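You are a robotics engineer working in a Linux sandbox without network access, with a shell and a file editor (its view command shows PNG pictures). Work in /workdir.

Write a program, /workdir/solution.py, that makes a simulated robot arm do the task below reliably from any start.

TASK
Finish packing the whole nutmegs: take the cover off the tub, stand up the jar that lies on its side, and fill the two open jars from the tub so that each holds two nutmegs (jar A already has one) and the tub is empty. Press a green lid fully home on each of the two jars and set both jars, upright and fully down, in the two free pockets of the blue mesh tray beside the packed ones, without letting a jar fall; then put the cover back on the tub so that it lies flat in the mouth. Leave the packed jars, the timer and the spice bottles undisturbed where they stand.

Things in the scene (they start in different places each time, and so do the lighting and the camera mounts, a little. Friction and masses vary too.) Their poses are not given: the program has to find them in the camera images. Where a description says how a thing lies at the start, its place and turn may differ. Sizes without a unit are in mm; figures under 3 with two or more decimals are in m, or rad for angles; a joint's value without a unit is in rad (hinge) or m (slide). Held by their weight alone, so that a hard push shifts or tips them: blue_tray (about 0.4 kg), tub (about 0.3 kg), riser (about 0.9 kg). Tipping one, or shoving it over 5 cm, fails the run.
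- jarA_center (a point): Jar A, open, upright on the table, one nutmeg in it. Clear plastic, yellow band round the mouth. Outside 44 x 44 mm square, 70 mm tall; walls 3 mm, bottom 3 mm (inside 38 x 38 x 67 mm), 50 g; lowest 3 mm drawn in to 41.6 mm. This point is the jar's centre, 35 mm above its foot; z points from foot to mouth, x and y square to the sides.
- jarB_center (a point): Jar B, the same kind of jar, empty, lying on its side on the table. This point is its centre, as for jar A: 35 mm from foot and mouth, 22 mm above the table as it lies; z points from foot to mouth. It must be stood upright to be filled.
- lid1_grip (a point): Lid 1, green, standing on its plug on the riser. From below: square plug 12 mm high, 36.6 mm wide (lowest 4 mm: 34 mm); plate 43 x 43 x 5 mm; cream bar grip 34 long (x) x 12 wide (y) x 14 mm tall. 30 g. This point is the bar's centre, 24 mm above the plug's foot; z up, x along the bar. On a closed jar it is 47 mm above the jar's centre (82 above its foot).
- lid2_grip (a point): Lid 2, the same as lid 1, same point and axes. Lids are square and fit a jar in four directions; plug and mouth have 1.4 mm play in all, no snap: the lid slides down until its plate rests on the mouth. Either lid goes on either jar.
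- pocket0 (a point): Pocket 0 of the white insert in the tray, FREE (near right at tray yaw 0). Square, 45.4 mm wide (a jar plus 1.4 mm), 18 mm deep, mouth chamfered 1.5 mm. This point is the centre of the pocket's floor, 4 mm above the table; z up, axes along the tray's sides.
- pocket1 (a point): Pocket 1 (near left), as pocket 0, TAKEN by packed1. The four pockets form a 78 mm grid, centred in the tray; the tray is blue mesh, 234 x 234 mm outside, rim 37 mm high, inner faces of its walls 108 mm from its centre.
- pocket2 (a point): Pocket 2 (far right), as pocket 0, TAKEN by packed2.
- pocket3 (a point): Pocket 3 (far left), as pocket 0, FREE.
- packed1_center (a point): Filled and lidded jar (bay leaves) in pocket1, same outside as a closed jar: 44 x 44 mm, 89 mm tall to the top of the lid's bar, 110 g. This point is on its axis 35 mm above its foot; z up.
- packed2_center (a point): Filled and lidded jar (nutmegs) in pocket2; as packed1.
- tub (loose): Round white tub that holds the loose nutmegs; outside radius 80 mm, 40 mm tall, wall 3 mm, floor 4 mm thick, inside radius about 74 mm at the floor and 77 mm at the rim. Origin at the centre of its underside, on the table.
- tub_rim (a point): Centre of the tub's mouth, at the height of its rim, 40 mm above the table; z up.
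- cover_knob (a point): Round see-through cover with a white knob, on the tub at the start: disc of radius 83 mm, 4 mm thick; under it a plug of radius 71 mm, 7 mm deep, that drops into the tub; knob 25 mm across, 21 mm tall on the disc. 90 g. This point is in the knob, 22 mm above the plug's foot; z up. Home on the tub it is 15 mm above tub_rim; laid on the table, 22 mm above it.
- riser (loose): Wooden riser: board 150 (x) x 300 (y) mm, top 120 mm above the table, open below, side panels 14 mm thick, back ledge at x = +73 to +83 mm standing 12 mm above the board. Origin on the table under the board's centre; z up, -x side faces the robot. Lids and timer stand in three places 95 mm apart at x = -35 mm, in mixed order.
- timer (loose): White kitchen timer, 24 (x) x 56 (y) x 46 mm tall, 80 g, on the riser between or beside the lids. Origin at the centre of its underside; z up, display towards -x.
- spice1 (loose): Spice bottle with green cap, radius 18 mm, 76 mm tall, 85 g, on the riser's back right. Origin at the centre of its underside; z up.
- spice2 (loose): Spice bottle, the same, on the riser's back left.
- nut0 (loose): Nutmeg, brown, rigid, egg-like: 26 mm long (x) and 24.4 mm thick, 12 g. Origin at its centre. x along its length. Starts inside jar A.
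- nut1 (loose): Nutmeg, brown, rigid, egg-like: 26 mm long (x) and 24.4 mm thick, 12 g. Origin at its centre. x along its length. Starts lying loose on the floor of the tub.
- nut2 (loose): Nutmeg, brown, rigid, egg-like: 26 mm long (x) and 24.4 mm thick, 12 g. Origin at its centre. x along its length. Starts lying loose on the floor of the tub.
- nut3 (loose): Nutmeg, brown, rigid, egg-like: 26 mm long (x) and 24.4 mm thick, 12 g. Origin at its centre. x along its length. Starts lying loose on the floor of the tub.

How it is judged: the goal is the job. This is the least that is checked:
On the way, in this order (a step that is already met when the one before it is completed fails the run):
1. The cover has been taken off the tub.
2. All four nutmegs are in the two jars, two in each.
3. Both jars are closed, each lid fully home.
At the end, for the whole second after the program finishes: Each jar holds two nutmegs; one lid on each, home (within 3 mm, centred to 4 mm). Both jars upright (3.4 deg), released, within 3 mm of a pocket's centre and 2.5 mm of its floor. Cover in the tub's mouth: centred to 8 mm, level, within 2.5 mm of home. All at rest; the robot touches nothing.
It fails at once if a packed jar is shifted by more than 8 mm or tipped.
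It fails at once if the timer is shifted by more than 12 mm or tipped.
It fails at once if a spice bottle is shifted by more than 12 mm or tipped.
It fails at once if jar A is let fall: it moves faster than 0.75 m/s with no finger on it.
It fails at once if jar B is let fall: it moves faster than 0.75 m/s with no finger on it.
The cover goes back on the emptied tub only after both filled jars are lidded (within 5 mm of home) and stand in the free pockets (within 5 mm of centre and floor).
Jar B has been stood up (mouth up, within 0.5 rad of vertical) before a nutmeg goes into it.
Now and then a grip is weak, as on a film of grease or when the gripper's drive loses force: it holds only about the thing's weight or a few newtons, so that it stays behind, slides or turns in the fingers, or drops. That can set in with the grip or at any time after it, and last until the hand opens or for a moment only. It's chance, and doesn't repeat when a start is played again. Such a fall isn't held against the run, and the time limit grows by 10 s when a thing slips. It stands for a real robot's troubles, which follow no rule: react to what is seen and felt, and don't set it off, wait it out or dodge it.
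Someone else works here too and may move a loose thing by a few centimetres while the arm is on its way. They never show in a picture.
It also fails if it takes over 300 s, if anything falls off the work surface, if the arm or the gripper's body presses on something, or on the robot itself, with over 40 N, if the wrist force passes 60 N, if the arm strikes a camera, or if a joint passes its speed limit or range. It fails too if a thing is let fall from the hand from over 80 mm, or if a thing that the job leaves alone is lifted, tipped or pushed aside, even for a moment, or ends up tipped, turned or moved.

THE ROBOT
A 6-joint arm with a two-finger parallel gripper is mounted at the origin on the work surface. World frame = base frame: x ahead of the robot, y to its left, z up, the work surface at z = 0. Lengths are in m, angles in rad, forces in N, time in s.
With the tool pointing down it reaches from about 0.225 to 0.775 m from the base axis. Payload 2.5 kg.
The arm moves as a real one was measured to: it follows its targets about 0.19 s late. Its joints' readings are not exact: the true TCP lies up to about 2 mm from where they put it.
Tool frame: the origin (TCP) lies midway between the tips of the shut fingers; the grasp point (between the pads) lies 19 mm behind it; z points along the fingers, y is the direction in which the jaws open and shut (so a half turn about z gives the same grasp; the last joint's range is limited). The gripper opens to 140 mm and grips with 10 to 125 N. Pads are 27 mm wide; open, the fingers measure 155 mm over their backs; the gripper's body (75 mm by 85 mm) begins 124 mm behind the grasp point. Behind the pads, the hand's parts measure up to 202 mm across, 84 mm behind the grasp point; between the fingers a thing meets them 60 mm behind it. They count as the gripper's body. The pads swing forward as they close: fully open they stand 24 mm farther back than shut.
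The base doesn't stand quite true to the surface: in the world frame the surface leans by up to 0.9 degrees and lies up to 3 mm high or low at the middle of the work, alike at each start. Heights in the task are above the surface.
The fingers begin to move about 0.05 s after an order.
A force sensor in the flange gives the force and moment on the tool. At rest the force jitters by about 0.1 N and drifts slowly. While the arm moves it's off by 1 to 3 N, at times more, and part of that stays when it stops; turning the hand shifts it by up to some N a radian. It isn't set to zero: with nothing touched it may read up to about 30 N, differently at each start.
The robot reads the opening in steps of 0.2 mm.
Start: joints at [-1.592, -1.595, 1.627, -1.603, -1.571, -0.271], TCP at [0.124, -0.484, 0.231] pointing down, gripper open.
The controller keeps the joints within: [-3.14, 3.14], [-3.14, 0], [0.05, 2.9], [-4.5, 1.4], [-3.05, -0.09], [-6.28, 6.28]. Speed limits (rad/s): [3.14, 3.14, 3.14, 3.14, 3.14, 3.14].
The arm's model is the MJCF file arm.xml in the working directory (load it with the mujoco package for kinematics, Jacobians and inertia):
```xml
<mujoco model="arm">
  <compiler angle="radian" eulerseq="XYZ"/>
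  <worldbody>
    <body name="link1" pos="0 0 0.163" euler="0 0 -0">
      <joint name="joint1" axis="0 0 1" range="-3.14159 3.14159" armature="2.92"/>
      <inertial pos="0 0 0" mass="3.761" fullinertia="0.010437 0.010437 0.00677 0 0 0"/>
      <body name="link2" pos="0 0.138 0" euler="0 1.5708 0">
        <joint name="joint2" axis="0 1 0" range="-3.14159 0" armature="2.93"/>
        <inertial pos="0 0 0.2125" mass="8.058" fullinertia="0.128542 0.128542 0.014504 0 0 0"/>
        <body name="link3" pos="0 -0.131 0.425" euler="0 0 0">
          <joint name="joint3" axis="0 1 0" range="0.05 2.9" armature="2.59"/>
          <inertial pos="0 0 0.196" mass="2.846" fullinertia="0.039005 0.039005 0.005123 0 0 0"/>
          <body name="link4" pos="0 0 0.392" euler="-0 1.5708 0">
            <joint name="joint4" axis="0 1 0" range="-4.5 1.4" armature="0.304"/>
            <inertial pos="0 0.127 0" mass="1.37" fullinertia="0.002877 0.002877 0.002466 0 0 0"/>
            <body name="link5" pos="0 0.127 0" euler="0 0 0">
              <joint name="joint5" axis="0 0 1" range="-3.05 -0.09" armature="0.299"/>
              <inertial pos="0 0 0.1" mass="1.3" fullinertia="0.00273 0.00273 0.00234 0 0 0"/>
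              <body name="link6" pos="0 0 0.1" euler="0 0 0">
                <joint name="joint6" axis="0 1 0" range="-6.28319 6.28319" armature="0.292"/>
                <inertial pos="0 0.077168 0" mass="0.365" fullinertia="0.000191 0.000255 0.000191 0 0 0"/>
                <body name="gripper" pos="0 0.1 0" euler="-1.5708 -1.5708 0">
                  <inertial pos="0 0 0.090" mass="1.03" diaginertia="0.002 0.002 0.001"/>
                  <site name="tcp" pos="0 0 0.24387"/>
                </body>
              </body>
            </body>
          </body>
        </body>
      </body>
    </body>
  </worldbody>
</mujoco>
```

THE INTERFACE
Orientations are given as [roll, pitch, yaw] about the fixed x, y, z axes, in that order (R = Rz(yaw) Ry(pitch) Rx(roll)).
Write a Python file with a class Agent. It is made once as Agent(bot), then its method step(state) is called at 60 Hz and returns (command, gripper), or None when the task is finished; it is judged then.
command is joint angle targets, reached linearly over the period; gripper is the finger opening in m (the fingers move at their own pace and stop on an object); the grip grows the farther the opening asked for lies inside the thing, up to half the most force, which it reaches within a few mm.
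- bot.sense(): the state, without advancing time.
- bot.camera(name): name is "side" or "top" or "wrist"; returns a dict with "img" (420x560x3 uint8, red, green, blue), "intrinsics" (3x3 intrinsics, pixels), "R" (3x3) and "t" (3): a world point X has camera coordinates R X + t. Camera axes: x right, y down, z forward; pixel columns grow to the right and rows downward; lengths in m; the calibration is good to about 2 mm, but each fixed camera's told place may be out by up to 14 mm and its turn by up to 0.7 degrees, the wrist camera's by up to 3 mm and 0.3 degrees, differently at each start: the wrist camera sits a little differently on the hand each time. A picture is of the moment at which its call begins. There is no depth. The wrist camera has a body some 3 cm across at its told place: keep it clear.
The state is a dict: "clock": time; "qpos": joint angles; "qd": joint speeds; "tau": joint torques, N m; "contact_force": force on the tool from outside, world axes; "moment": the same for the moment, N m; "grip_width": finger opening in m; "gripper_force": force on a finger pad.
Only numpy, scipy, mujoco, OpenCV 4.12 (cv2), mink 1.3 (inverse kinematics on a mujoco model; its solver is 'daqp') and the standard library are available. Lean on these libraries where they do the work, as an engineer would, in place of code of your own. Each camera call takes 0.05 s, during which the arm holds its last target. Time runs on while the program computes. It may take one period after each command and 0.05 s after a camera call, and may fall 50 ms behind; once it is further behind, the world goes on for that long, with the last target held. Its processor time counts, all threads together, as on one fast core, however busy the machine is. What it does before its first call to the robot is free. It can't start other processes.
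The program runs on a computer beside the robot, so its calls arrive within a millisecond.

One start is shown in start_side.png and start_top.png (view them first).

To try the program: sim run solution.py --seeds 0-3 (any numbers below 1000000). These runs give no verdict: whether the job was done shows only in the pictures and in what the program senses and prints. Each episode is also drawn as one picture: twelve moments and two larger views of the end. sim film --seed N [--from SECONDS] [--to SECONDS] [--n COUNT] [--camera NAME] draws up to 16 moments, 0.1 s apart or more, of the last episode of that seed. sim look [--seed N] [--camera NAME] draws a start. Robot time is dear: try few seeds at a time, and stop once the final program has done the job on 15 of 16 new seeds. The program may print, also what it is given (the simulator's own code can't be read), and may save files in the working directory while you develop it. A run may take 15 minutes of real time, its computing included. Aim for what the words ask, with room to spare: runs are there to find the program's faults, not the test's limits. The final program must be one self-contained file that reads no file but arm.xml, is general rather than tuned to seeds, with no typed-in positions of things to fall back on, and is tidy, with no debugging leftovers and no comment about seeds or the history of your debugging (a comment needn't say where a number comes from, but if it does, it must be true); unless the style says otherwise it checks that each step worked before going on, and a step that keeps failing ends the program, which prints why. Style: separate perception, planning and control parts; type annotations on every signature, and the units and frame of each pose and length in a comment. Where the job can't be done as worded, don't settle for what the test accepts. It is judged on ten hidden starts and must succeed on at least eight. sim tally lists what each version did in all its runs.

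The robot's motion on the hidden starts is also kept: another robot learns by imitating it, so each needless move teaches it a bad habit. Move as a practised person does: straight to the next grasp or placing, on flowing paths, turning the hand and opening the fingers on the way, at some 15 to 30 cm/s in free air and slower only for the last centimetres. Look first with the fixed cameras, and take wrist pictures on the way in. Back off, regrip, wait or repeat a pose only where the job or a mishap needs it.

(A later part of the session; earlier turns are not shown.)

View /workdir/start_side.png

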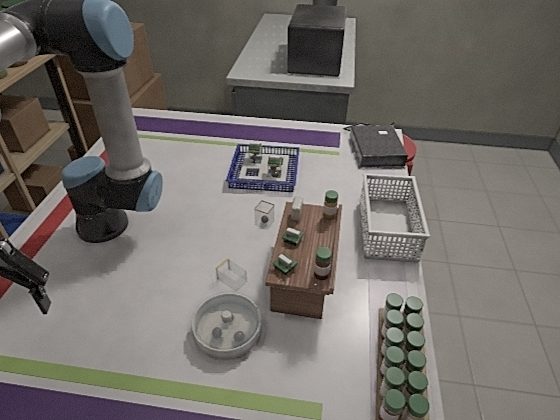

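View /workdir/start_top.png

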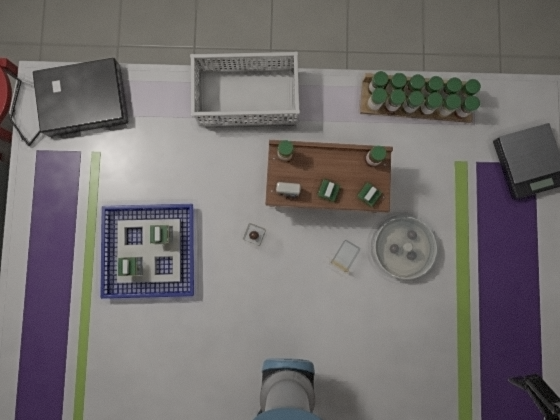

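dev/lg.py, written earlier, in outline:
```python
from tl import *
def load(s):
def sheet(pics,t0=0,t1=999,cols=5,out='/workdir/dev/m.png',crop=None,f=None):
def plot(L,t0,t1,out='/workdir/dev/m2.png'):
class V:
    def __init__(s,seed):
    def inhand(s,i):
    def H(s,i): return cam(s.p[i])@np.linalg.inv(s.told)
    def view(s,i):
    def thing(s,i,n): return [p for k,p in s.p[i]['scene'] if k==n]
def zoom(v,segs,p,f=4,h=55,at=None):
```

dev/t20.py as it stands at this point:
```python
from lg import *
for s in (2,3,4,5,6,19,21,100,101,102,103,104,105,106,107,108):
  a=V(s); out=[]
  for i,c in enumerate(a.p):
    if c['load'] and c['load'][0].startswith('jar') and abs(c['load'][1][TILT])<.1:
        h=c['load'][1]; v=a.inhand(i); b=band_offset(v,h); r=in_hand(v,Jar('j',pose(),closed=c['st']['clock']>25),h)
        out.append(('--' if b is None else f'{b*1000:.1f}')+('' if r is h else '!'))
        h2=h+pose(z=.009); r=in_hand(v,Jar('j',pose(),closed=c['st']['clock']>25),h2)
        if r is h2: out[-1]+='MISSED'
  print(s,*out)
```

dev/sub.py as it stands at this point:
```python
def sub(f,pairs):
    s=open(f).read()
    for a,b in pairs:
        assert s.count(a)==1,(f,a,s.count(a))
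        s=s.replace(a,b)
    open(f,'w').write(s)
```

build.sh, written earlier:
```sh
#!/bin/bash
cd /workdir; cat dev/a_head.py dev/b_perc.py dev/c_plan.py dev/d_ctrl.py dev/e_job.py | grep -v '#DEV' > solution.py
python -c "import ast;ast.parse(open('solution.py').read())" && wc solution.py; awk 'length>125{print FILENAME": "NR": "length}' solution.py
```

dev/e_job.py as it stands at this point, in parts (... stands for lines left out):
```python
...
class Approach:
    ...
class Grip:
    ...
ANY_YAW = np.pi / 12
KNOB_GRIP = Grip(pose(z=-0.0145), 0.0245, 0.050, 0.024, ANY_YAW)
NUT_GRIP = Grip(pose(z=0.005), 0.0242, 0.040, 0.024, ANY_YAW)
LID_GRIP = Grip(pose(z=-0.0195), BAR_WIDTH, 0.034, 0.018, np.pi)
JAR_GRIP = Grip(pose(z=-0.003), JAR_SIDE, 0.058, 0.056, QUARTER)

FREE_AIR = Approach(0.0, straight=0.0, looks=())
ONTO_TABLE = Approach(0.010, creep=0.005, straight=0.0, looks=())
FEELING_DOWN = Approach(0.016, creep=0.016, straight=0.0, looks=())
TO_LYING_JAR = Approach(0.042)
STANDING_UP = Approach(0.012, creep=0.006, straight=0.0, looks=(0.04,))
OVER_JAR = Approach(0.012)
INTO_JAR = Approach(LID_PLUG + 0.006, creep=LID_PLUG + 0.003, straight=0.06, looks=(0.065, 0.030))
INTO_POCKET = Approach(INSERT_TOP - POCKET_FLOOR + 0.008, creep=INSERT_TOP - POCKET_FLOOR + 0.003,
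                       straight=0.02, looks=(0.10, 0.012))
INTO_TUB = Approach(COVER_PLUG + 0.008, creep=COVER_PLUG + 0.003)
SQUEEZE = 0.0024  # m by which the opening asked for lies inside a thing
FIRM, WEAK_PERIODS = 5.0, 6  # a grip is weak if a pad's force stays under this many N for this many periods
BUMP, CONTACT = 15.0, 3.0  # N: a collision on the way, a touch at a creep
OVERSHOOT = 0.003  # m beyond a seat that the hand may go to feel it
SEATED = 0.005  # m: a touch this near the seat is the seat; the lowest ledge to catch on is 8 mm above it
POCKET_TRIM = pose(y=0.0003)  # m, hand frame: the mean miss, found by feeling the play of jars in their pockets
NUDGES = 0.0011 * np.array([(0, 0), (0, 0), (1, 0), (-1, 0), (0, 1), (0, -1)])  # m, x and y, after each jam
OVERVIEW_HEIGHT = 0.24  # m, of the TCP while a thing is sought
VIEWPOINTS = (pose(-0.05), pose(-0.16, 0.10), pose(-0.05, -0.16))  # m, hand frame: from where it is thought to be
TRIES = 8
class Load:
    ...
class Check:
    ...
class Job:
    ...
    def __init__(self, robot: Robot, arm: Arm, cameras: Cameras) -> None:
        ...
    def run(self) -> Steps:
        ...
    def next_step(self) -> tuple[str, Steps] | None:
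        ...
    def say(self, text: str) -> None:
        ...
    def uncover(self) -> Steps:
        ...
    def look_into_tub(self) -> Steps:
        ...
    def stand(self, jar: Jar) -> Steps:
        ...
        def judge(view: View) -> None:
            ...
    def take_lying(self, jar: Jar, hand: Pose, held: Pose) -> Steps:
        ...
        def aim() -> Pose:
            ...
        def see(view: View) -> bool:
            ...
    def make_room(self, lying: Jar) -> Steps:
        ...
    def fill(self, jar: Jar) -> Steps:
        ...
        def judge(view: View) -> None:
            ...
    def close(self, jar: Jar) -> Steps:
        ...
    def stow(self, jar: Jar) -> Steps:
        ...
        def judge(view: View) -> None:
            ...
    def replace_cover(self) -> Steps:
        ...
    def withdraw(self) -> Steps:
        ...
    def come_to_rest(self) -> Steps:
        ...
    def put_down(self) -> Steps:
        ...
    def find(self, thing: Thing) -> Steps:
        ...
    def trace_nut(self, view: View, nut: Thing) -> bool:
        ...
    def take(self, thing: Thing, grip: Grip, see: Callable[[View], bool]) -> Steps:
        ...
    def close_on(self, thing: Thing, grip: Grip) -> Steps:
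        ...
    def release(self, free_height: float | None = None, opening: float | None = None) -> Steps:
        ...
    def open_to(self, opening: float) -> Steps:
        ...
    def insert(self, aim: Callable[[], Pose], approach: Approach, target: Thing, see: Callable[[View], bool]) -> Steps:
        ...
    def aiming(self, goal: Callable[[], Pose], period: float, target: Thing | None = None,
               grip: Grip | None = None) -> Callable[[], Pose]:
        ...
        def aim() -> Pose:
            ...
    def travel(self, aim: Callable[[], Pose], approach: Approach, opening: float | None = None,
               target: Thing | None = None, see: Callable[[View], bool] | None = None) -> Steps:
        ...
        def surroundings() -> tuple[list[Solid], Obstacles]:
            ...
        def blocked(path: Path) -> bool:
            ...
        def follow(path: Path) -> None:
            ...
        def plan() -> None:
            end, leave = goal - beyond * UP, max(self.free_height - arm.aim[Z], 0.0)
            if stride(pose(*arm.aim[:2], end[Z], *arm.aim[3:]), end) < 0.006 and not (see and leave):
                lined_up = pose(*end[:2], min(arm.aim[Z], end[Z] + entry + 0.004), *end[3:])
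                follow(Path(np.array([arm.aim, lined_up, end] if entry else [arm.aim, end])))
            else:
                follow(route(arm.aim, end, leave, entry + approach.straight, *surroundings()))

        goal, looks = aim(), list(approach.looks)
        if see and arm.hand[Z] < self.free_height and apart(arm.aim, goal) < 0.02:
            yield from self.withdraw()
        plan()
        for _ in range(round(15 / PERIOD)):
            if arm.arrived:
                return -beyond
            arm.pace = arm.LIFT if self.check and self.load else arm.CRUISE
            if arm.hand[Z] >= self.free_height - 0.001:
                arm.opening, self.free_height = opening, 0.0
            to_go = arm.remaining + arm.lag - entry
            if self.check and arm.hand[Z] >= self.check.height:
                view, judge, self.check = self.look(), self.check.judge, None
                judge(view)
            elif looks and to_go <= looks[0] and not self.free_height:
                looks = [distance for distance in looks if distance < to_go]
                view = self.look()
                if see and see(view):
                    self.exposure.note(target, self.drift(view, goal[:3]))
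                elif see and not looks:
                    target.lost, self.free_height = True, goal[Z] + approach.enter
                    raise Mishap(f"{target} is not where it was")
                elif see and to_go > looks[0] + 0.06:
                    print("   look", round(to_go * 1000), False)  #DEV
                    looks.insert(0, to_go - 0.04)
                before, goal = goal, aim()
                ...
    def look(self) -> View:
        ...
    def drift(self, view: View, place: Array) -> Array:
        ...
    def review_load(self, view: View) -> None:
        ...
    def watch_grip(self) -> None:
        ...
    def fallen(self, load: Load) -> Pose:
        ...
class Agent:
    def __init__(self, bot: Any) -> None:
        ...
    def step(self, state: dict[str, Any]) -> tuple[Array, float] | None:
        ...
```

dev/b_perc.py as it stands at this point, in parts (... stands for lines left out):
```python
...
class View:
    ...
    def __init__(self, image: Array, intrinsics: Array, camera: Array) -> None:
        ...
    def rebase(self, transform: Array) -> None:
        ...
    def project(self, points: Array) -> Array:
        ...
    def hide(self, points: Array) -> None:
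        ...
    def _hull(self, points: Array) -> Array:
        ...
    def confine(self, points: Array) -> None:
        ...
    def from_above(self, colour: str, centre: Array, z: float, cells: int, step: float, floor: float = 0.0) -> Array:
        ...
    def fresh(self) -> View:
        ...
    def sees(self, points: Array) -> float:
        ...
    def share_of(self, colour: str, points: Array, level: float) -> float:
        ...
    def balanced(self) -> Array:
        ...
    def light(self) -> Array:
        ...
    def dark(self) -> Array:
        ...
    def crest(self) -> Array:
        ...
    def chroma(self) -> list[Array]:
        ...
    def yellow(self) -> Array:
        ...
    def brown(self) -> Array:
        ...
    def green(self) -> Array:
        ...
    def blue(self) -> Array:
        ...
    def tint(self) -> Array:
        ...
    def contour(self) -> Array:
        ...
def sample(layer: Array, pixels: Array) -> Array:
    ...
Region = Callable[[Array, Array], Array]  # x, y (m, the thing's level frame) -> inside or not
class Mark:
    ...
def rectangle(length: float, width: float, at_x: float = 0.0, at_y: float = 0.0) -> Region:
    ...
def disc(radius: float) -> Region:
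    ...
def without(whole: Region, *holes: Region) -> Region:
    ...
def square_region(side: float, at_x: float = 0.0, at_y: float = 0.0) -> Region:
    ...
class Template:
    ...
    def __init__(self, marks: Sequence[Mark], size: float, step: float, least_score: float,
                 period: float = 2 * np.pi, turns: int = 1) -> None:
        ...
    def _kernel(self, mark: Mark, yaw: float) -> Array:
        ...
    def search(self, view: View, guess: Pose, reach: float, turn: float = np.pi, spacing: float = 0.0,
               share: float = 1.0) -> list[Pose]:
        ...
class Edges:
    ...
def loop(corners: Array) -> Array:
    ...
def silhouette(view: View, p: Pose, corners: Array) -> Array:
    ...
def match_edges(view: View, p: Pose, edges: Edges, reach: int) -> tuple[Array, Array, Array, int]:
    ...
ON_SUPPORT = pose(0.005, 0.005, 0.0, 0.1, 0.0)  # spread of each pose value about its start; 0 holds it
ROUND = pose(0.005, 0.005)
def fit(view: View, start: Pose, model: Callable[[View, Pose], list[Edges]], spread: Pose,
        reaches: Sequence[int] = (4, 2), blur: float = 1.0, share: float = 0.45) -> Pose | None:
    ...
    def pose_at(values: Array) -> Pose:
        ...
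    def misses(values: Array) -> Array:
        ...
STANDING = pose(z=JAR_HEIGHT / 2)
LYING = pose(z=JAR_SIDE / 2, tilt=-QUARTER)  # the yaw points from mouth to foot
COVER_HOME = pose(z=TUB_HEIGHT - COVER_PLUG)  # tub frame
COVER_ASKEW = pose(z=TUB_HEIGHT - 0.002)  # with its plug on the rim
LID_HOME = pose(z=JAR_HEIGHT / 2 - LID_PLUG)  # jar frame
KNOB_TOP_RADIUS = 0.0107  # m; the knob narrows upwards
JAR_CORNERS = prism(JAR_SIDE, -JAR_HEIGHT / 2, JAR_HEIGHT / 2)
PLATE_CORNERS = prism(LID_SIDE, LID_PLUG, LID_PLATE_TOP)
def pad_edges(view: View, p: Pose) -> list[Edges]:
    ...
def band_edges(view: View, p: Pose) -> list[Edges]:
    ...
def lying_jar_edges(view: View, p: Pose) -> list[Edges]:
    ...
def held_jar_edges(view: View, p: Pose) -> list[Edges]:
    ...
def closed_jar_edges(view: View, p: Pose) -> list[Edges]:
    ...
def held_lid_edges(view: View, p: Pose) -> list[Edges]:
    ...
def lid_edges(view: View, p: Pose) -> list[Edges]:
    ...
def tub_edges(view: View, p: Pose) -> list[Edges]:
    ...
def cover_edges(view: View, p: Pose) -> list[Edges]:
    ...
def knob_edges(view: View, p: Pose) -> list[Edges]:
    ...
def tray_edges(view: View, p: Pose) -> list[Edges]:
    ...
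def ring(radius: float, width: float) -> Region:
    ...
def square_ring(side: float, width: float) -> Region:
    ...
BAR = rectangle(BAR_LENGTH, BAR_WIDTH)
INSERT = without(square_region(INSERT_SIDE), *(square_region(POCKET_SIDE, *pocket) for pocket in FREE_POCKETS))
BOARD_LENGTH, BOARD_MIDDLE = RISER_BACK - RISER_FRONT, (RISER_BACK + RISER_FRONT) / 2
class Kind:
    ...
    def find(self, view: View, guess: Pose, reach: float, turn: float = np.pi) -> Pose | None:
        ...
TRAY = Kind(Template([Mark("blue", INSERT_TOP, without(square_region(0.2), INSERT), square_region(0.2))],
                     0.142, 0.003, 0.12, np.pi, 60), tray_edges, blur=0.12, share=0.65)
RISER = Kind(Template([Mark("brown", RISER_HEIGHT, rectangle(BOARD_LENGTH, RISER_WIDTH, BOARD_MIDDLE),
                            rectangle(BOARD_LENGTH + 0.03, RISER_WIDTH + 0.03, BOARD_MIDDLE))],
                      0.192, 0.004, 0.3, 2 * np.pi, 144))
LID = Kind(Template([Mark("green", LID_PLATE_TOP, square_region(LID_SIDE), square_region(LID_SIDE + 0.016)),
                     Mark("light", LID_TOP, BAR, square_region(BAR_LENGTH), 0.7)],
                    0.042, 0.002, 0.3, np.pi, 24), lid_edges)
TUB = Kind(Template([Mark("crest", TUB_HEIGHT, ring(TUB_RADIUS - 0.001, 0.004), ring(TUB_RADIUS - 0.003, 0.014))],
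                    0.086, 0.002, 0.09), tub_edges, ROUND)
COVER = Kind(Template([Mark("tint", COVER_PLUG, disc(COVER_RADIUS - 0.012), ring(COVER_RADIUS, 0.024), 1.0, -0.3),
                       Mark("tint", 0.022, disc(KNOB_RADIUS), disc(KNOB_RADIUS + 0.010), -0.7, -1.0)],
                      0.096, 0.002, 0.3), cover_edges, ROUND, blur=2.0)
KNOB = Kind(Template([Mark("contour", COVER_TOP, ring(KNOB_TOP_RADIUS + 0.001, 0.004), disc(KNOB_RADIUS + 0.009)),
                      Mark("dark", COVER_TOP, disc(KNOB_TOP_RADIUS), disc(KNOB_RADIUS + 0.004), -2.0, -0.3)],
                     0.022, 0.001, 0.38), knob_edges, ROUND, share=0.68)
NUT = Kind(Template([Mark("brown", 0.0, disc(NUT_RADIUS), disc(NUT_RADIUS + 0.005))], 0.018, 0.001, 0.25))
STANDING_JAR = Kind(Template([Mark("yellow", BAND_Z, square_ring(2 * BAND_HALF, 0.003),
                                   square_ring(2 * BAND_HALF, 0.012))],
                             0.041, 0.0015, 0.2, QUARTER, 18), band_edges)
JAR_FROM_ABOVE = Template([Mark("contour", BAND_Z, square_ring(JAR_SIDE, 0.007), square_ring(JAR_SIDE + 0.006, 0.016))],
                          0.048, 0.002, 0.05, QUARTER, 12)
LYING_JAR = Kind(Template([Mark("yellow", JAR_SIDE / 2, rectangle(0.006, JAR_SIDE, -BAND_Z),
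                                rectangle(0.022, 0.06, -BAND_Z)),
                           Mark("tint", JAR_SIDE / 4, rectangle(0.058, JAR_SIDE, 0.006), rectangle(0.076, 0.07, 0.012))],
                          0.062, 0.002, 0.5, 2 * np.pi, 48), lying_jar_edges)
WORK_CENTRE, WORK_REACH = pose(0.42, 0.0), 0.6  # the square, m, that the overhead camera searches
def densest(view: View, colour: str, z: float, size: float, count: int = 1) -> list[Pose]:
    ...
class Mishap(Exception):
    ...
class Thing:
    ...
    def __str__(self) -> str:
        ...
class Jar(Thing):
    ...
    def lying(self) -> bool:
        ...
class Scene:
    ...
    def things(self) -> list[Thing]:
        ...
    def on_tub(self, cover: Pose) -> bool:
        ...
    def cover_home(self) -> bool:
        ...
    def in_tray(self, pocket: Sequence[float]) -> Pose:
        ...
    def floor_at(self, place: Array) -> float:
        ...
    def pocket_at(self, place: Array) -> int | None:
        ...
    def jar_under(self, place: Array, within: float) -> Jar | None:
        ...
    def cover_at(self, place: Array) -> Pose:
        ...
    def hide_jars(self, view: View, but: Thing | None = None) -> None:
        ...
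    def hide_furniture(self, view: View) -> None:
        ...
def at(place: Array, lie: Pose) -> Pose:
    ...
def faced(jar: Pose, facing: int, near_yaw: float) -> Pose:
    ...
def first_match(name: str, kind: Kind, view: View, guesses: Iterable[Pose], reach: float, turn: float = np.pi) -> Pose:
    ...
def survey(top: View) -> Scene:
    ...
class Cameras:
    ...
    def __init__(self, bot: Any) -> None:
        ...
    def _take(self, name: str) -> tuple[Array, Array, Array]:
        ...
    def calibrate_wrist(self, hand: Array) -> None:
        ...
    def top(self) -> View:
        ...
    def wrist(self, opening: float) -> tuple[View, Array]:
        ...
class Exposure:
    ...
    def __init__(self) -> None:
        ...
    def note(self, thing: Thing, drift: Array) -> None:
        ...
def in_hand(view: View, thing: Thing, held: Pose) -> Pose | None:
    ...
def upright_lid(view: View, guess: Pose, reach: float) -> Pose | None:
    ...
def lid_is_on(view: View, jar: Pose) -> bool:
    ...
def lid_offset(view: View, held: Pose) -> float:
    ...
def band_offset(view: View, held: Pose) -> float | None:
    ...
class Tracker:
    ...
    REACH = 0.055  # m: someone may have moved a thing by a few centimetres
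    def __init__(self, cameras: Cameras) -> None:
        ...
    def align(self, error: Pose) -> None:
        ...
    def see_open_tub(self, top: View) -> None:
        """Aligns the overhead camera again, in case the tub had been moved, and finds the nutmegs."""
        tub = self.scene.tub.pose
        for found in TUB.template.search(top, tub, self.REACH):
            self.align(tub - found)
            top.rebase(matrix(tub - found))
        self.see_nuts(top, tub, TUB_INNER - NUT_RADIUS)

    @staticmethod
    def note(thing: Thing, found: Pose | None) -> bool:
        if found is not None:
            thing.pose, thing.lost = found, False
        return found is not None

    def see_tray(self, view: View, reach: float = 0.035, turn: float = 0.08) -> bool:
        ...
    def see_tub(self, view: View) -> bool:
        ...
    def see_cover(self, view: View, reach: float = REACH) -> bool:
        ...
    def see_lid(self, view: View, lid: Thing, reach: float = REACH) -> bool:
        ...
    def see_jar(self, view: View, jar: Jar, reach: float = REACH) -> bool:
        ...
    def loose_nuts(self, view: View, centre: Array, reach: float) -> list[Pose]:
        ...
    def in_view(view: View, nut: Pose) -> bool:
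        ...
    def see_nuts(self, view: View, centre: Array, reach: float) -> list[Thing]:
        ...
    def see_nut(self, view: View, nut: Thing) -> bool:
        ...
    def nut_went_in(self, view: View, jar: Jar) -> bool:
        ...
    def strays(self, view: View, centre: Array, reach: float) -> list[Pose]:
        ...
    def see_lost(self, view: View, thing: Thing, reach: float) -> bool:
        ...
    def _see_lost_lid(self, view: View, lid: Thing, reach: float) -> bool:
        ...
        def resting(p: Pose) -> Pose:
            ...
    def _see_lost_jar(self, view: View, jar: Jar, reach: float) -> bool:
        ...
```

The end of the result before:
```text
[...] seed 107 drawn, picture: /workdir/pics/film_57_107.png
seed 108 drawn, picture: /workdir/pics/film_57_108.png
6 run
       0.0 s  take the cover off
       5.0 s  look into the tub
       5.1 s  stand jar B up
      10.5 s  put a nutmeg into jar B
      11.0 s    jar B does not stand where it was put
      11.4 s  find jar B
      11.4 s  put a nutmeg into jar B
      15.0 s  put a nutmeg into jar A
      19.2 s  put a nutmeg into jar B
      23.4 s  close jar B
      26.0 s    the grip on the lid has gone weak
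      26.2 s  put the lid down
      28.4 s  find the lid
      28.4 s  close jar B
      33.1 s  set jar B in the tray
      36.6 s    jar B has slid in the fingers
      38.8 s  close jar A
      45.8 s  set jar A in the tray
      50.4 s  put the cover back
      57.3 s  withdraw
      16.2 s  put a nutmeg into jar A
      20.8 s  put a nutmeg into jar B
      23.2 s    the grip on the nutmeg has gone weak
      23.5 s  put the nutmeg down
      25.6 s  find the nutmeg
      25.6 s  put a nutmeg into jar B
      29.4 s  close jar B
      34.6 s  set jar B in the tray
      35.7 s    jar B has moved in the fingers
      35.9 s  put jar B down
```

```bash
cd /workdir/dev; cat > t20.py <<'E'
from lg import *
ims=[]
for s in (105,104,106,107,108):
  a=V(s)
  for i,c in enumerate(a.p):
    if c['name']=='wrist' and 5.5<c['st']['clock']<8.3 and not c['load'] and len(ims)<12:
        v=a.view(i); t=scene_of(a,i); 
        for j in t.scene.jars: j.closed=False
        b=t.scene.jars[1]; p0=b.pose.copy(); w=v.fresh(); t.scene.hide_jars(w,b); ok=t.see_jar(v,b)
        im=draw(w,np.concatenate([e.segments for e in lying_jar_edges(w,b.pose)]),b.pose,1); cv2.putText(im,f"{s} {i} {c['st']['clock']:.1f} {ok}",(4,28),0,1,(255,255,0),2); ims.append(im)
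mont(ims,'m.png',4,.85)
E
python t20.py
```

View /workdir/dev/m.png

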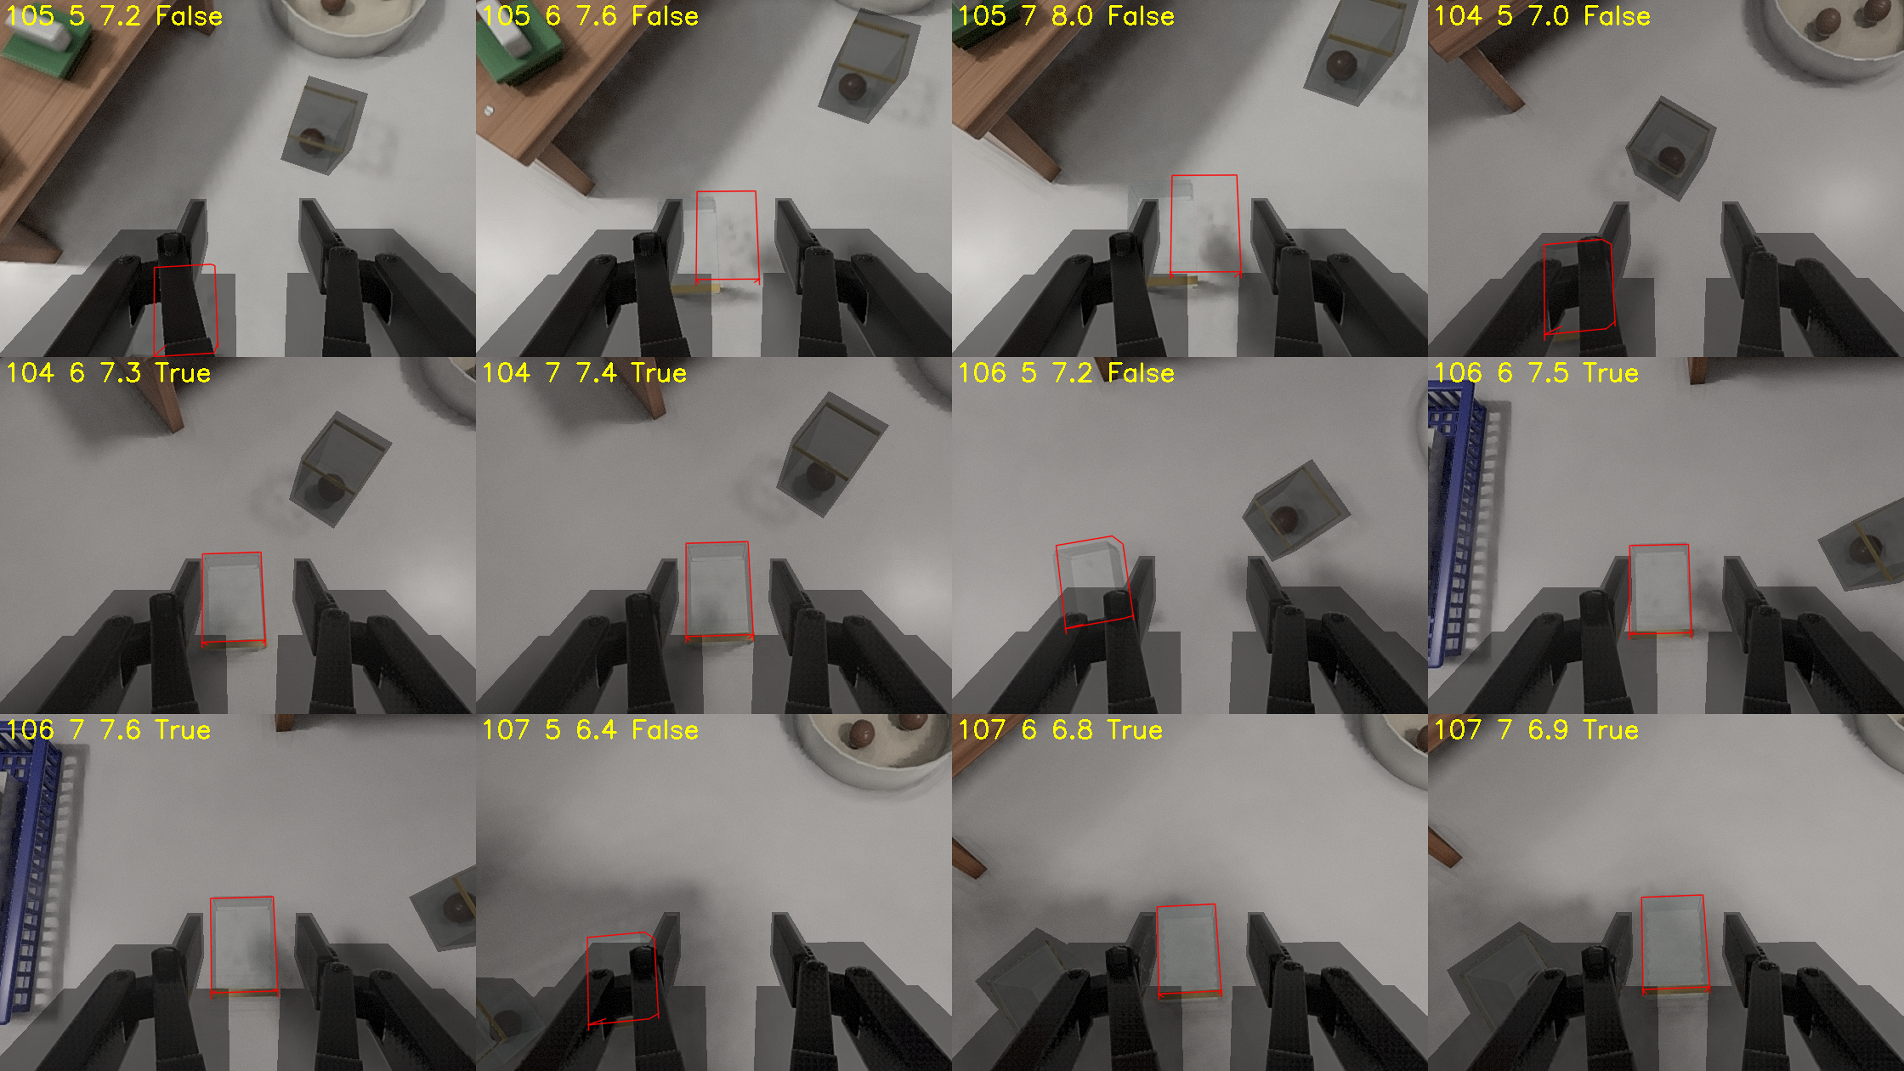

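```bash
cd /workdir/dev; python - <<'E'
from sub import sub
sub('e_job.py',[
('''                elif see and to_go > looks[0] + 0.06:
                    print("   look", round(to_go * 1000), False)  #DEV
                    looks.insert(0, to_go - 0.04)
''','''                elif see: print("   look", round(to_go * 1000), False)  #DEV
'''),
("TO_LYING_JAR = Approach(0.042)","TO_LYING_JAR = Approach(0.042, straight=0.03, looks=(0.19, 0.046))"),
])
sub('b_perc.py',[
('''        """Aligns the overhead camera again, in case the tub had been moved, and finds the nutmegs."""
''','''        """Aligns the overhead camera again, in case the tub had been moved, finds the nutmegs and
        looks whether the lying jar is still where it was."""
'''),
('''        self.see_nuts(top, tub, TUB_INNER - NUT_RADIUS)
''','''        self.see_nuts(top, tub, TUB_INNER - NUT_RADIUS)
        for jar in self.scene.jars:
            if jar.lying:
                self.scene.hide_jars(top, jar)
                for found in LYING_JAR.template.search(top, jar.pose, self.REACH, 0.6):
                    print("   top jar", (found - jar.pose) * 1000)  #DEV
                    jar.pose = found
''')])
E
cat > t20.py <<'E'
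from lg import *
for s in (1,2,3,4,5,7,19,21,100,101,102,103,104,105,106,107,108):
    a=V(s); i=[k for k,c in enumerate(a.p) if c['name']=='top'][1]; c=a.p[i]; t=scene_of(a,i)
    for j in t.scene.jars: j.closed=False
    class C: top_shift=np.zeros(3)
    t.cameras=C(); v=View(c['img'],c['intrinsics'],cam(c)); f=TUB.template.search(v,t.scene.tub.pose,.055)[0]; v.rebase(matrix(t.scene.tub.pose-f))
    k=[k for k,c in enumerate(a.p) if c['load'] and c['load'][0]=='jar B'][0]
    print(s,end=''); t.see_open_tub(v); print('      err',(t.scene.jars[1].pose-a.thing(k,'jar B')[0])*1000)
E
python t20.py
```

```text
1   top jar [-2.  2.  0.  0.  0.]
      err [ 1.7558  0.6168  0.     17.6314  0.    ]
2   top jar [ 18. -10.   0.   0.   0.]
      err [ 3.1772 -0.8789  0.     23.6354  0.    ]
3   top jar [0. 0. 0. 0. 0.]
      err [ 13.3132 -19.7972   0.      70.0207   0.    ]
4   top jar [-2.  0.  0.  0.  0.]
      err [  1.8834  -4.4453   0.     -63.6381   0.    ]
5   top jar [0. 0. 0. 0. 0.]
      err [ 5.8174 -2.9155  0.     82.2881  0.    ]
7   top jar [2. 0. 0. 0. 0.]
      err [-1.3708 -2.9484  0.     22.1238  0.    ]
19   top jar [0. 0. 0. 0. 0.]
      err [-1.2112  1.8547  0.     49.7093  0.    ]
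21   top jar [2. 2. 0. 0. 0.]
      err [  0.1263  -0.9811   0.     -27.7283   0.    ]
100   top jar [-4. -2.  0.  0.  0.]
      err [  1.3982  -0.7805   0.     -36.2593   0.    ]
101   top jar [2. 2. 0. 0. 0.]
      err [ 3.8526  2.7627  0.     74.9907  0.    ]
102   top jar [0. 0. 0. 0. 0.]
      err [ 20.3356  -9.1948   0.     -39.7528   0.    ]
103   top jar [  2. -16.   0.   0.   0.]
      err [ 1.9085 -1.2687  0.     -5.1676  0.    ]
104   top jar [2. 2. 0. 0. 0.]
      err [ -0.092   -2.4936   0.     -28.7336   0.    ]
105   top jar [0. 0. 0. 0. 0.]
      err [-20.2541 -21.219    0.     -37.7013   0.    ]
106   top jar [0. 0. 0. 0. 0.]
      err [  2.0956  -5.9743   0.     -28.9725   0.    ]
107   top jar [-2.  2.  0.  0.  0.]
      err [ -2.1995  -2.356    0.     -37.3237   0.    ]
108   top jar [-14. -22.   0.   0.   0.]
      err [  0.2482  -3.6892   0.     -33.4909   0.    ]
```

```bash
cd /workdir/dev; ./build.sh; cd ..; python -m pyflakes solution.py; grep -n -i -e seed -e DEV\\b -e debug solution.py; grep -n "print(" solution.py; sed -n '/^class Exposure/,/^class Tracker/p' solution.py; sed -n '/# ---- Putting mishaps right/,$p' solution.py
```

```text
  2117  12894 106150 solution.py
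1689:        print(f"{self.arm.state['clock']:6.1f} s  {text}")
class Exposure:
    """On a long exposure, a picture from the moving hand shows things as they were a little before it was
    taken. This measures that delay from sightings of one still thing at different speeds."""

    def __init__(self) -> None:
        self.delay = 0.0  # s
        self.measured: list[float] = []  # s
        self.last: tuple[Thing, Array, Array] | None = None  # thing, its x, y (m) with no delay allowed for, drift

    def note(self, thing: Thing, drift: Array) -> None:
        """Takes a new sighting, which each second of unknown delay would have put off by `drift` (x, y in m/s)."""
        place = thing.pose[:2] + self.delay * drift
        if self.last and self.last[0] is thing:
            gap, speed = place - self.last[1], drift - self.last[2]
            if np.linalg.norm(speed) > 0.08 and np.linalg.norm(gap) < 0.008:
                self.measured.append(gap @ speed / (speed @ speed))
                self.delay = max(float(np.median([0.0, *self.measured])), 0.0)
                thing.pose = pose(*(place - self.delay * drift), *thing.pose[Z:])
        self.last = thing, place, drift


def in_hand(view: View, thing: Thing, held: Pose) -> Pose | None:
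    """How a lid or jar, last known at `held`, now sits in the fingers; None if that can't be made out.
    The view and both poses are in the hand frame. Differences too small to tell are left out."""
    if isinstance(thing, Jar) and abs(held[TILT]) > 0.1:
        pivot = pose(z=0.02)
        for turn in np.radians([0, 15, -15, 30, -30, 45, -45, 60, -60]):
            start = compose(pivot + pose(tilt=turn), held - pivot)
            seen = fit(view, start, held_jar_edges, pose(0.005, 0.0, 0.005, 0.0, 0.2), (10, 4, 2))
            if seen is not None:
                now, before = (view.project(apply(matrix(p), JAR_CORNERS)) for p in (seen, held))
                return held if np.abs(now - before).max() < 22 else seen
        return None
    edges, blur = lid_edges, 1.0
    if isinstance(thing, Jar):
        offset = band_offset(view, held)
        if offset is not None and abs(offset) < 0.001:
            return held
        edges, blur = (held_lid_edges, 0.1) if thing.closed else (held_jar_edges, 1.0)
    for slide, reaches in ((0.0, (3, 2)), (0.010, (8, 3, 2)), (0.025, (8, 3, 2))):
        seen = fit(view, held - pose(z=slide), edges, pose(z=0.01), reaches, blur)
        if seen is not None:
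            rise = seen[Z] - held[Z] if isinstance(thing, Jar) else min(seen[Z] - held[Z], 0.0)  # a lid can only sink
            return held if abs(rise) < 0.004 else seen
    return None


def upright_lid(view: View, guess: Pose, reach: float) -> Pose | None:
    """A lid within `reach` (m) of the guess whose bar shows on top of it, with its x along the bar."""
    plate = LID.find(view, guess, reach)
    if plate is None:
        return None
    bar = np.linspace((-0.012, 0.0, LID_TOP), (0.012, 0.0, LID_TOP), 7)
    return next((lid for lid in (plate, plate + pose(yaw=QUARTER))
                 if view.share_of("green", apply(matrix(lid), bar), 0.5) < 0.4), None)


def lid_is_on(view: View, jar: Pose) -> bool:
    """Whether the lid over a jar's pose is as large as it would look at the height of the jar's mouth."""
    seen = fit(view, jar, closed_jar_edges, pose(0.02, 0.02, 0.05, 0.1), (4, 2))
    return seen is not None and abs(seen[Z] - jar[Z]) < 0.04


def lid_offset(view: View, held: Pose) -> float:
    """How much farther towards the camera (m) than at `held` a lid sits in the hand. The view and the
    pose are in the hand frame."""
    seen = fit(view, held, lid_edges, pose(0.003, 0.001, 0.0, 0.02), (6, 3, 2))
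    return 0.0 if seen is None else seen[X] - held[X]


def band_offset(view: View, held: Pose) -> float | None:
    """How much farther towards the camera (m) than at `held` an upright jar in the hand stands, going
    by the near side of its band, if that shows. The view and the pose are in the hand frame."""
    near_side = Edges(loop(square(BAND_HALF, BAND_Z))[3:], "yellow", "ridge", contrast=0.35)
    points, normals, pixels, _ = match_edges(view, held, near_side, 3)
    if len(points) < 6:
        return None
    here, beyond = (view.project(apply(matrix(held + pose(x)), points)) for x in (0.0, 0.001))
    return 0.001 * float(np.median(((pixels - here) * normals).sum(axis=1) / ((beyond - here) * normals).sum(axis=1)))


class Tracker:
    # ---- Putting mishaps right ----

    def come_to_rest(self) -> Steps:
        self.arm.stop()
        for count in range(40):
            yield
            if count > 6 and self.arm.arrived and np.linalg.norm(self.arm.push) < CONTACT:
                break

    def put_down(self) -> Steps:
        """Sets the load back where it was taken, or else on the nearest free place, to be taken anew."""
        load, arm, thing = self.load, self.arm, self.load.thing
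        load.unsafe = True
        view, _ = self.cameras.wrist(arm.width)
        if thing.name not in ("nutmeg", "cover") and (seen := in_hand(view, thing, load.held)) is not None:
            load.held = seen
        now = compose(arm.aim, load.held)
        if stride(arm.aim, load.taken_at) < 0.09 or abs(load.taken_at[TILT]) > 0.1:
            goal, yaw = thing.pose, load.taken_at[YAW]
        else:
            lie = STANDING if isinstance(thing, Jar) else pose(z=NUT_RADIUS if thing.name == "nutmeg" else 0.0)
            room = COVER_RADIUS if thing is self.scene.cover else 0.05
            goal, yaw = at(free_spot(self.scene, thing, now, room), lie), now[YAW]
        self.free_height = 0.0
        hand = hand_for(pose(*goal[:3], yaw, load.taken_at[TILT] + load.grip.held[TILT]), load.held)
        if abs(hand[TILT] - load.taken_at[TILT]) > 0.15:  # the hand must not lean over onto the table
            hand = load.taken_at + 0.01 * UP
        yield from self.travel(lambda: hand, FEELING_DOWN)
        yield from self.release(0.0)
        thing.pose, thing.lost = pose(*thing.pose[:2], goal[Z], yaw, goal[TILT]), True
        self.free_height = hand[Z] + (JAR_GRIP.enter if isinstance(thing, Jar) else load.grip.enter)

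    def find(self, thing: Thing) -> Steps:
        """Looks for a thing from where the hand is, then from above it, then from one side."""
        tracker, guess = self.tracker, thing.pose
        if tracker.see_lost(self.look(), thing, 0.08):
            return
        for offset in VIEWPOINTS:
            viewpoint = compose(pose(*guess[:2], OVERVIEW_HEIGHT, self.arm.aim[YAW]), offset)
            viewpoint[:2] *= np.clip(apart(viewpoint, pose()), NEAREST + 0.05, FARTHEST - 0.08) / apart(viewpoint, pose())
            yield from self.travel(lambda: viewpoint, FREE_AIR)
            view = self.look()
            if tracker.see_lost(view, thing, 0.18) or (thing in self.scene.nuts and self.trace_nut(view, thing)):
                return
        raise Mishap(f"{thing} is not seen lying in a way in which it can be taken")

    def trace_nut(self, view: View, nut: Thing) -> bool:
        """Accounts for a nutmeg that is not near where it fell: it has rolled farther, or dropped into a jar."""
        scene, tracker = self.scene, self.tracker
        if nut in tracker.see_nuts(self.cameras.top(), WORK_CENTRE, WORK_REACH):
            return True
        jar = scene.jar_under(nut.pose, 0.03)
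        if not (jar and tracker.see_jar(view, jar) and tracker.nut_went_in(view, jar)):
            return False
        self.say(f"  it is nowhere but in {jar}")
        scene.nuts.remove(nut)
        jar.nuts += 1
        return True

    # ---- Gripping ----

    def take(self, thing: Thing, grip: Grip, see: Callable[[View], bool]) -> Steps:
        """Takes a thing from above, unless it is in the hand already."""
        if self.load is None:
            yield from self.travel(self.aiming(lambda: thing.pose, grip.period, thing, grip),
                                   Approach(grip.enter), grip.opening, thing, see)
            yield from self.close_on(thing, grip)

    def close_on(self, thing: Thing, grip: Grip) -> Steps:
        """Closes the fingers, feels that they hold the thing and notes how it sits in them."""
        arm = self.arm
        arm.opening = grip.width - SQUEEZE
        self.free_height = arm.hand[Z] + grip.enter
        widths: deque[float] = deque(maxlen=3)
        for _ in range(24):
            yield
            widths.append(arm.width)
            if arm.squeeze > FIRM and np.ptp(widths) < 0.0003 and abs(arm.width - grip.width) < 0.004:
                break
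        else:
            yield from self.open_to(grip.opening)
            thing.lost = True
            raise Mishap(f"the fingers have no firm hold of {thing}")
        seen = relative(arm.hand, pose(*thing.pose[:3], arm.hand[YAW]))
        self.load = Load(thing, grip, pose(seen[X], 0.0, seen[Z], 0.0, grip.held[TILT]), arm.hand)
        self.free_height = arm.hand[Z] + min(grip.enter, 0.02)
        if grip is JAR_GRIP:  # a jar can stay behind between the pads unfelt, and every look checks on the load
            self.check = Check(arm.hand[Z] + 0.009, lambda view: None)

    def release(self, free_height: float | None = None, opening: float | None = None) -> Steps:
        """Lets the load go. The TCP is then to rise to `free_height` (m) before it moves off."""
        load, self.load = self.load, None
        load.thing.pose = compose(self.arm.hand, load.held)
        self.free_height = self.arm.hand[Z] + load.grip.enter if free_height is None else free_height
        yield from self.open_to(opening or load.grip.opening)

    def open_to(self, opening: float) -> Steps:
        self.arm.opening = opening
        for _ in range(30):
            yield
            if self.arm.width > opening - 0.004:
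                break

    def insert(self, aim: Callable[[], Pose], approach: Approach, target: Thing, see: Callable[[View], bool]) -> Steps:
        """Presses the load into a close fit; if it catches on the way, the next try comes in a little aside."""
        load = self.load
        nudge = pose(*NUDGES[load.jams % len(NUDGES)])
        short = yield from self.travel(lambda: compose(aim(), nudge), approach, None, target, see)
        if short > SEATED:
            load.jams += 1
            self.free_height = self.arm.hand[Z] - short + approach.enter + approach.looks[-1]
            raise Mishap(f"{load.thing} caught {short * 1000:.0f} mm above its seat")

    # ---- Moving ----

    def aiming(self, goal: Callable[[], Pose], period: float, target: Thing | None = None,
               grip: Grip | None = None) -> Callable[[], Pose]:
        """A function for the hand pose that has a thing, held by `grip` or else the load, at `goal()`. Of the turns
        by `period` (rad) it takes a near one with room from all but the target, and keeps it while there is room."""
        chosen: Pose | None = None

        def aim() -> Pose:
            nonlocal chosen
            held, opening = (grip.held, grip.opening) if grip else (self.load.held, self.load.grip.opening)
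            obstacles = Obstacles(scene_solids(self.scene, target, self.load and self.load.thing))
            upright = goal() if period > ANY_YAW or abs(goal()[TILT]) > 0.05 else pose(*goal()[:3])
            choices = hands_round(upright, held, period, self.arm.aim if chosen is None else chosen)
            chosen = clearest(choices, self.robot.hand_solids(opening), obstacles, 0.008 if chosen is None else 0.003)
            return chosen

        return aim

    def travel(self, aim: Callable[[], Pose], approach: Approach, opening: float | None = None,
               target: Thing | None = None, see: Callable[[View], bool] | None = None) -> Steps:
        """Takes the hand to `aim()`, which follows what `see` makes of the target in the pictures taken on
        the way, and sets the fingers to `opening` (m). Returns how far (m) above the aim the load touched down."""
        arm = self.arm
        opening = opening or arm.opening
        beyond = OVERSHOOT if approach.creep else 0.0
        entry = approach.enter + beyond

        def surroundings() -> tuple[list[Solid], Obstacles]:
            load = solids_of(self.load.thing, self.load.held) if self.load else []
            return (self.robot.hand_solids(max(opening, arm.opening)) + load,
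                    Obstacles([*scene_solids(self.scene, self.load and self.load.thing), TABLE]))

        def blocked(path: Path) -> bool:
            return shortfalls(path, 0.0, path.length - entry, *surroundings())[1].max() > 0.004

        def follow(path: Path) -> None:
            arm.follow(path, approach.creep + beyond, 1.7 * beyond)

        def plan() -> None:
            end, leave = goal - beyond * UP, max(self.free_height - arm.aim[Z], 0.0)
            if stride(pose(*arm.aim[:2], end[Z], *arm.aim[3:]), end) < 0.006 and not (see and leave):
                lined_up = pose(*end[:2], min(arm.aim[Z], end[Z] + entry + 0.004), *end[3:])
                follow(Path(np.array([arm.aim, lined_up, end] if entry else [arm.aim, end])))
            else:
                follow(route(arm.aim, end, leave, entry + approach.straight, *surroundings()))

        goal, looks = aim(), list(approach.looks)
        if see and arm.hand[Z] < self.free_height and apart(arm.aim, goal) < 0.02:
            yield from self.withdraw()
        plan()
        for _ in range(round(15 / PERIOD)):
            if arm.arrived:
                return -beyond
            arm.pace = arm.LIFT if self.check and self.load else arm.CRUISE
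            if arm.hand[Z] >= self.free_height - 0.001:
                arm.opening, self.free_height = opening, 0.0
            to_go = arm.remaining + arm.lag - entry
            if self.check and arm.hand[Z] >= self.check.height:
                view, judge, self.check = self.look(), self.check.judge, None
                judge(view)
            elif looks and to_go <= looks[0] and not self.free_height:
                looks = [distance for distance in looks if distance < to_go]
                view = self.look()
                if see and see(view):
                    self.exposure.note(target, self.drift(view, goal[:3]))
                elif see and not looks:
                    target.lost, self.free_height = True, goal[Z] + approach.enter
                    raise Mishap(f"{target} is not where it was")
                before, goal = goal, aim()
                change, room = stride(before, goal), max(arm.remaining - entry, 0.0)
                easing = min(max(0.6 * room, 0.003 + 2 * change), arm.remaining)
                path = arm.path.bent(arm.travelled, arm.travelled + easing, goal - beyond * UP)
                if change > 0.005 + 0.5 * room or (change > 0.008 and blocked(path)):
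                    looks = list(approach.looks[-1:])
                    plan()
                else:
                    follow(path)
            felt = CONTACT if arm.remaining < approach.creep + beyond - 0.001 else BUMP
            if approach.creep and to_go < 0.015 and arm.push[Z] > felt:
                arm.halt()
                return arm.hand[Z] - goal[Z]
            if np.linalg.norm(arm.push) > BUMP:
                arm.halt()
                self.free_height = arm.hand[Z] + 0.03
                if target and not self.load:
                    target.lost = True
                raise Mishap("the hand bumped into something")
            self.watch_grip()
            yield
        raise Mishap("the hand does not get there")

    def look(self) -> View:
        """A wrist picture in the table frame, the hand and its load hidden. Checks on a lid or jar in the hand."""
        view, hand = self.cameras.wrist(self.arm.width)
        if load := self.load:
            if load.thing.name not in ("nutmeg", "cover"):
                self.review_load(view)
            for solid in solids_of(load.thing, load.held)[-1:]:
                view.hide(apply(solid.frame, box_corners(-solid.half - 0.001, solid.half + 0.001)))
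        view.rebase(self.arm.rewind(self.exposure.delay) @ hand)
        return view

    def drift(self, view: View, place: Array) -> Array:
        """How fast (x, y in m/s) a sighting at `place` (m) goes wrong with the picture's delay, as the hand now moves."""
        moment, eye = 0.01, view.camera[:3, 3]
        ray = apply(np.linalg.inv(self.arm.rewind(moment)), place) - eye
        return (eye + ray * (place[Z] - eye[Z]) / ray[Z] - place)[:2] / moment

    def review_load(self, view: View) -> None:
        """Takes note of the load's sliding in the fingers; just after the lift, or if it has turned, that is a mishap."""
        load = self.load
        seen = in_hand(view, load.thing, load.held)
        if seen is load.held:
            if load.grip is JAR_GRIP:
                load.held = load.held + pose(0.3 * (band_offset(view, load.held) or 0.0))
            elif load.grip is LID_GRIP:
                load.held = load.held + pose(0.6 * lid_offset(view, load.held))
            return
        load.unsafe = seen is None or stride(self.arm.hand, load.taken_at) < 0.04
        turn = np.inf if seen is None else abs(seen[TILT] - load.held[TILT])
        load.held = load.held if seen is None else seen
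        if load.unsafe or turn > 0.1:
            raise Mishap(f"{load.thing} has moved in the fingers")
        self.say(f"  {load.thing} has slid in the fingers")

    def watch_grip(self) -> None:
        """Raises a mishap if the load has slipped out, or if the grip has gone weak with far to go."""
        arm, load = self.arm, self.load
        if load is None or arm.squeeze > FIRM:
            return
        if arm.squeeze < 1.0 and arm.width < arm.opening + 0.0003:
            self.load, self.check, arm.opening = None, None, load.grip.opening
            load.thing.pose, load.thing.lost = self.fallen(load), True
            stayed = stride(arm.hand, load.taken_at) < 0.05
            self.free_height = load.taken_at[Z] + load.grip.enter if stayed else load.thing.pose[Z] + 0.065
            raise Mishap(f"{load.thing} slipped out")
        load.weak += 1
        turning = abs(load.held[TILT]) > 0.1 and stride(arm.hand, load.taken_at) > 0.06
        if load.weak == WEAK_PERIODS and arm.remaining > 0.13 and not turning and not load.unsafe:
            load.unsafe = True
            raise Mishap(f"the grip on {load.thing} has gone weak")

    def fallen(self, load: Load) -> Pose:
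        """A guess at where a load that has just slipped out lies."""
        if stride(self.arm.hand, load.taken_at) < 0.035:
            return load.thing.pose
        below = compose(self.arm.hand, load.held)
        if load.thing is self.scene.cover:
            return self.scene.cover_at(below)
        height = load.thing.pose[Z] if isinstance(load.thing, Jar) else self.scene.floor_at(below)
        return pose(*below[:2], height, below[YAW])


class Agent:
    def __init__(self, bot: Any) -> None:
        robot = Robot()
        self.arm = Arm(robot, bot.sense())
        self.job = Job(robot, self.arm, Cameras(bot))
        self.steps = self.job.run()

    def step(self, state: dict[str, Any]) -> tuple[Array, float] | None:
        """Joint targets (rad) and finger opening (m) for the next period, or None when the job is over."""
        self.arm.sense(state)
        try:
            next(self.steps)
        except StopIteration:
            return None
        return self.arm.command()
```

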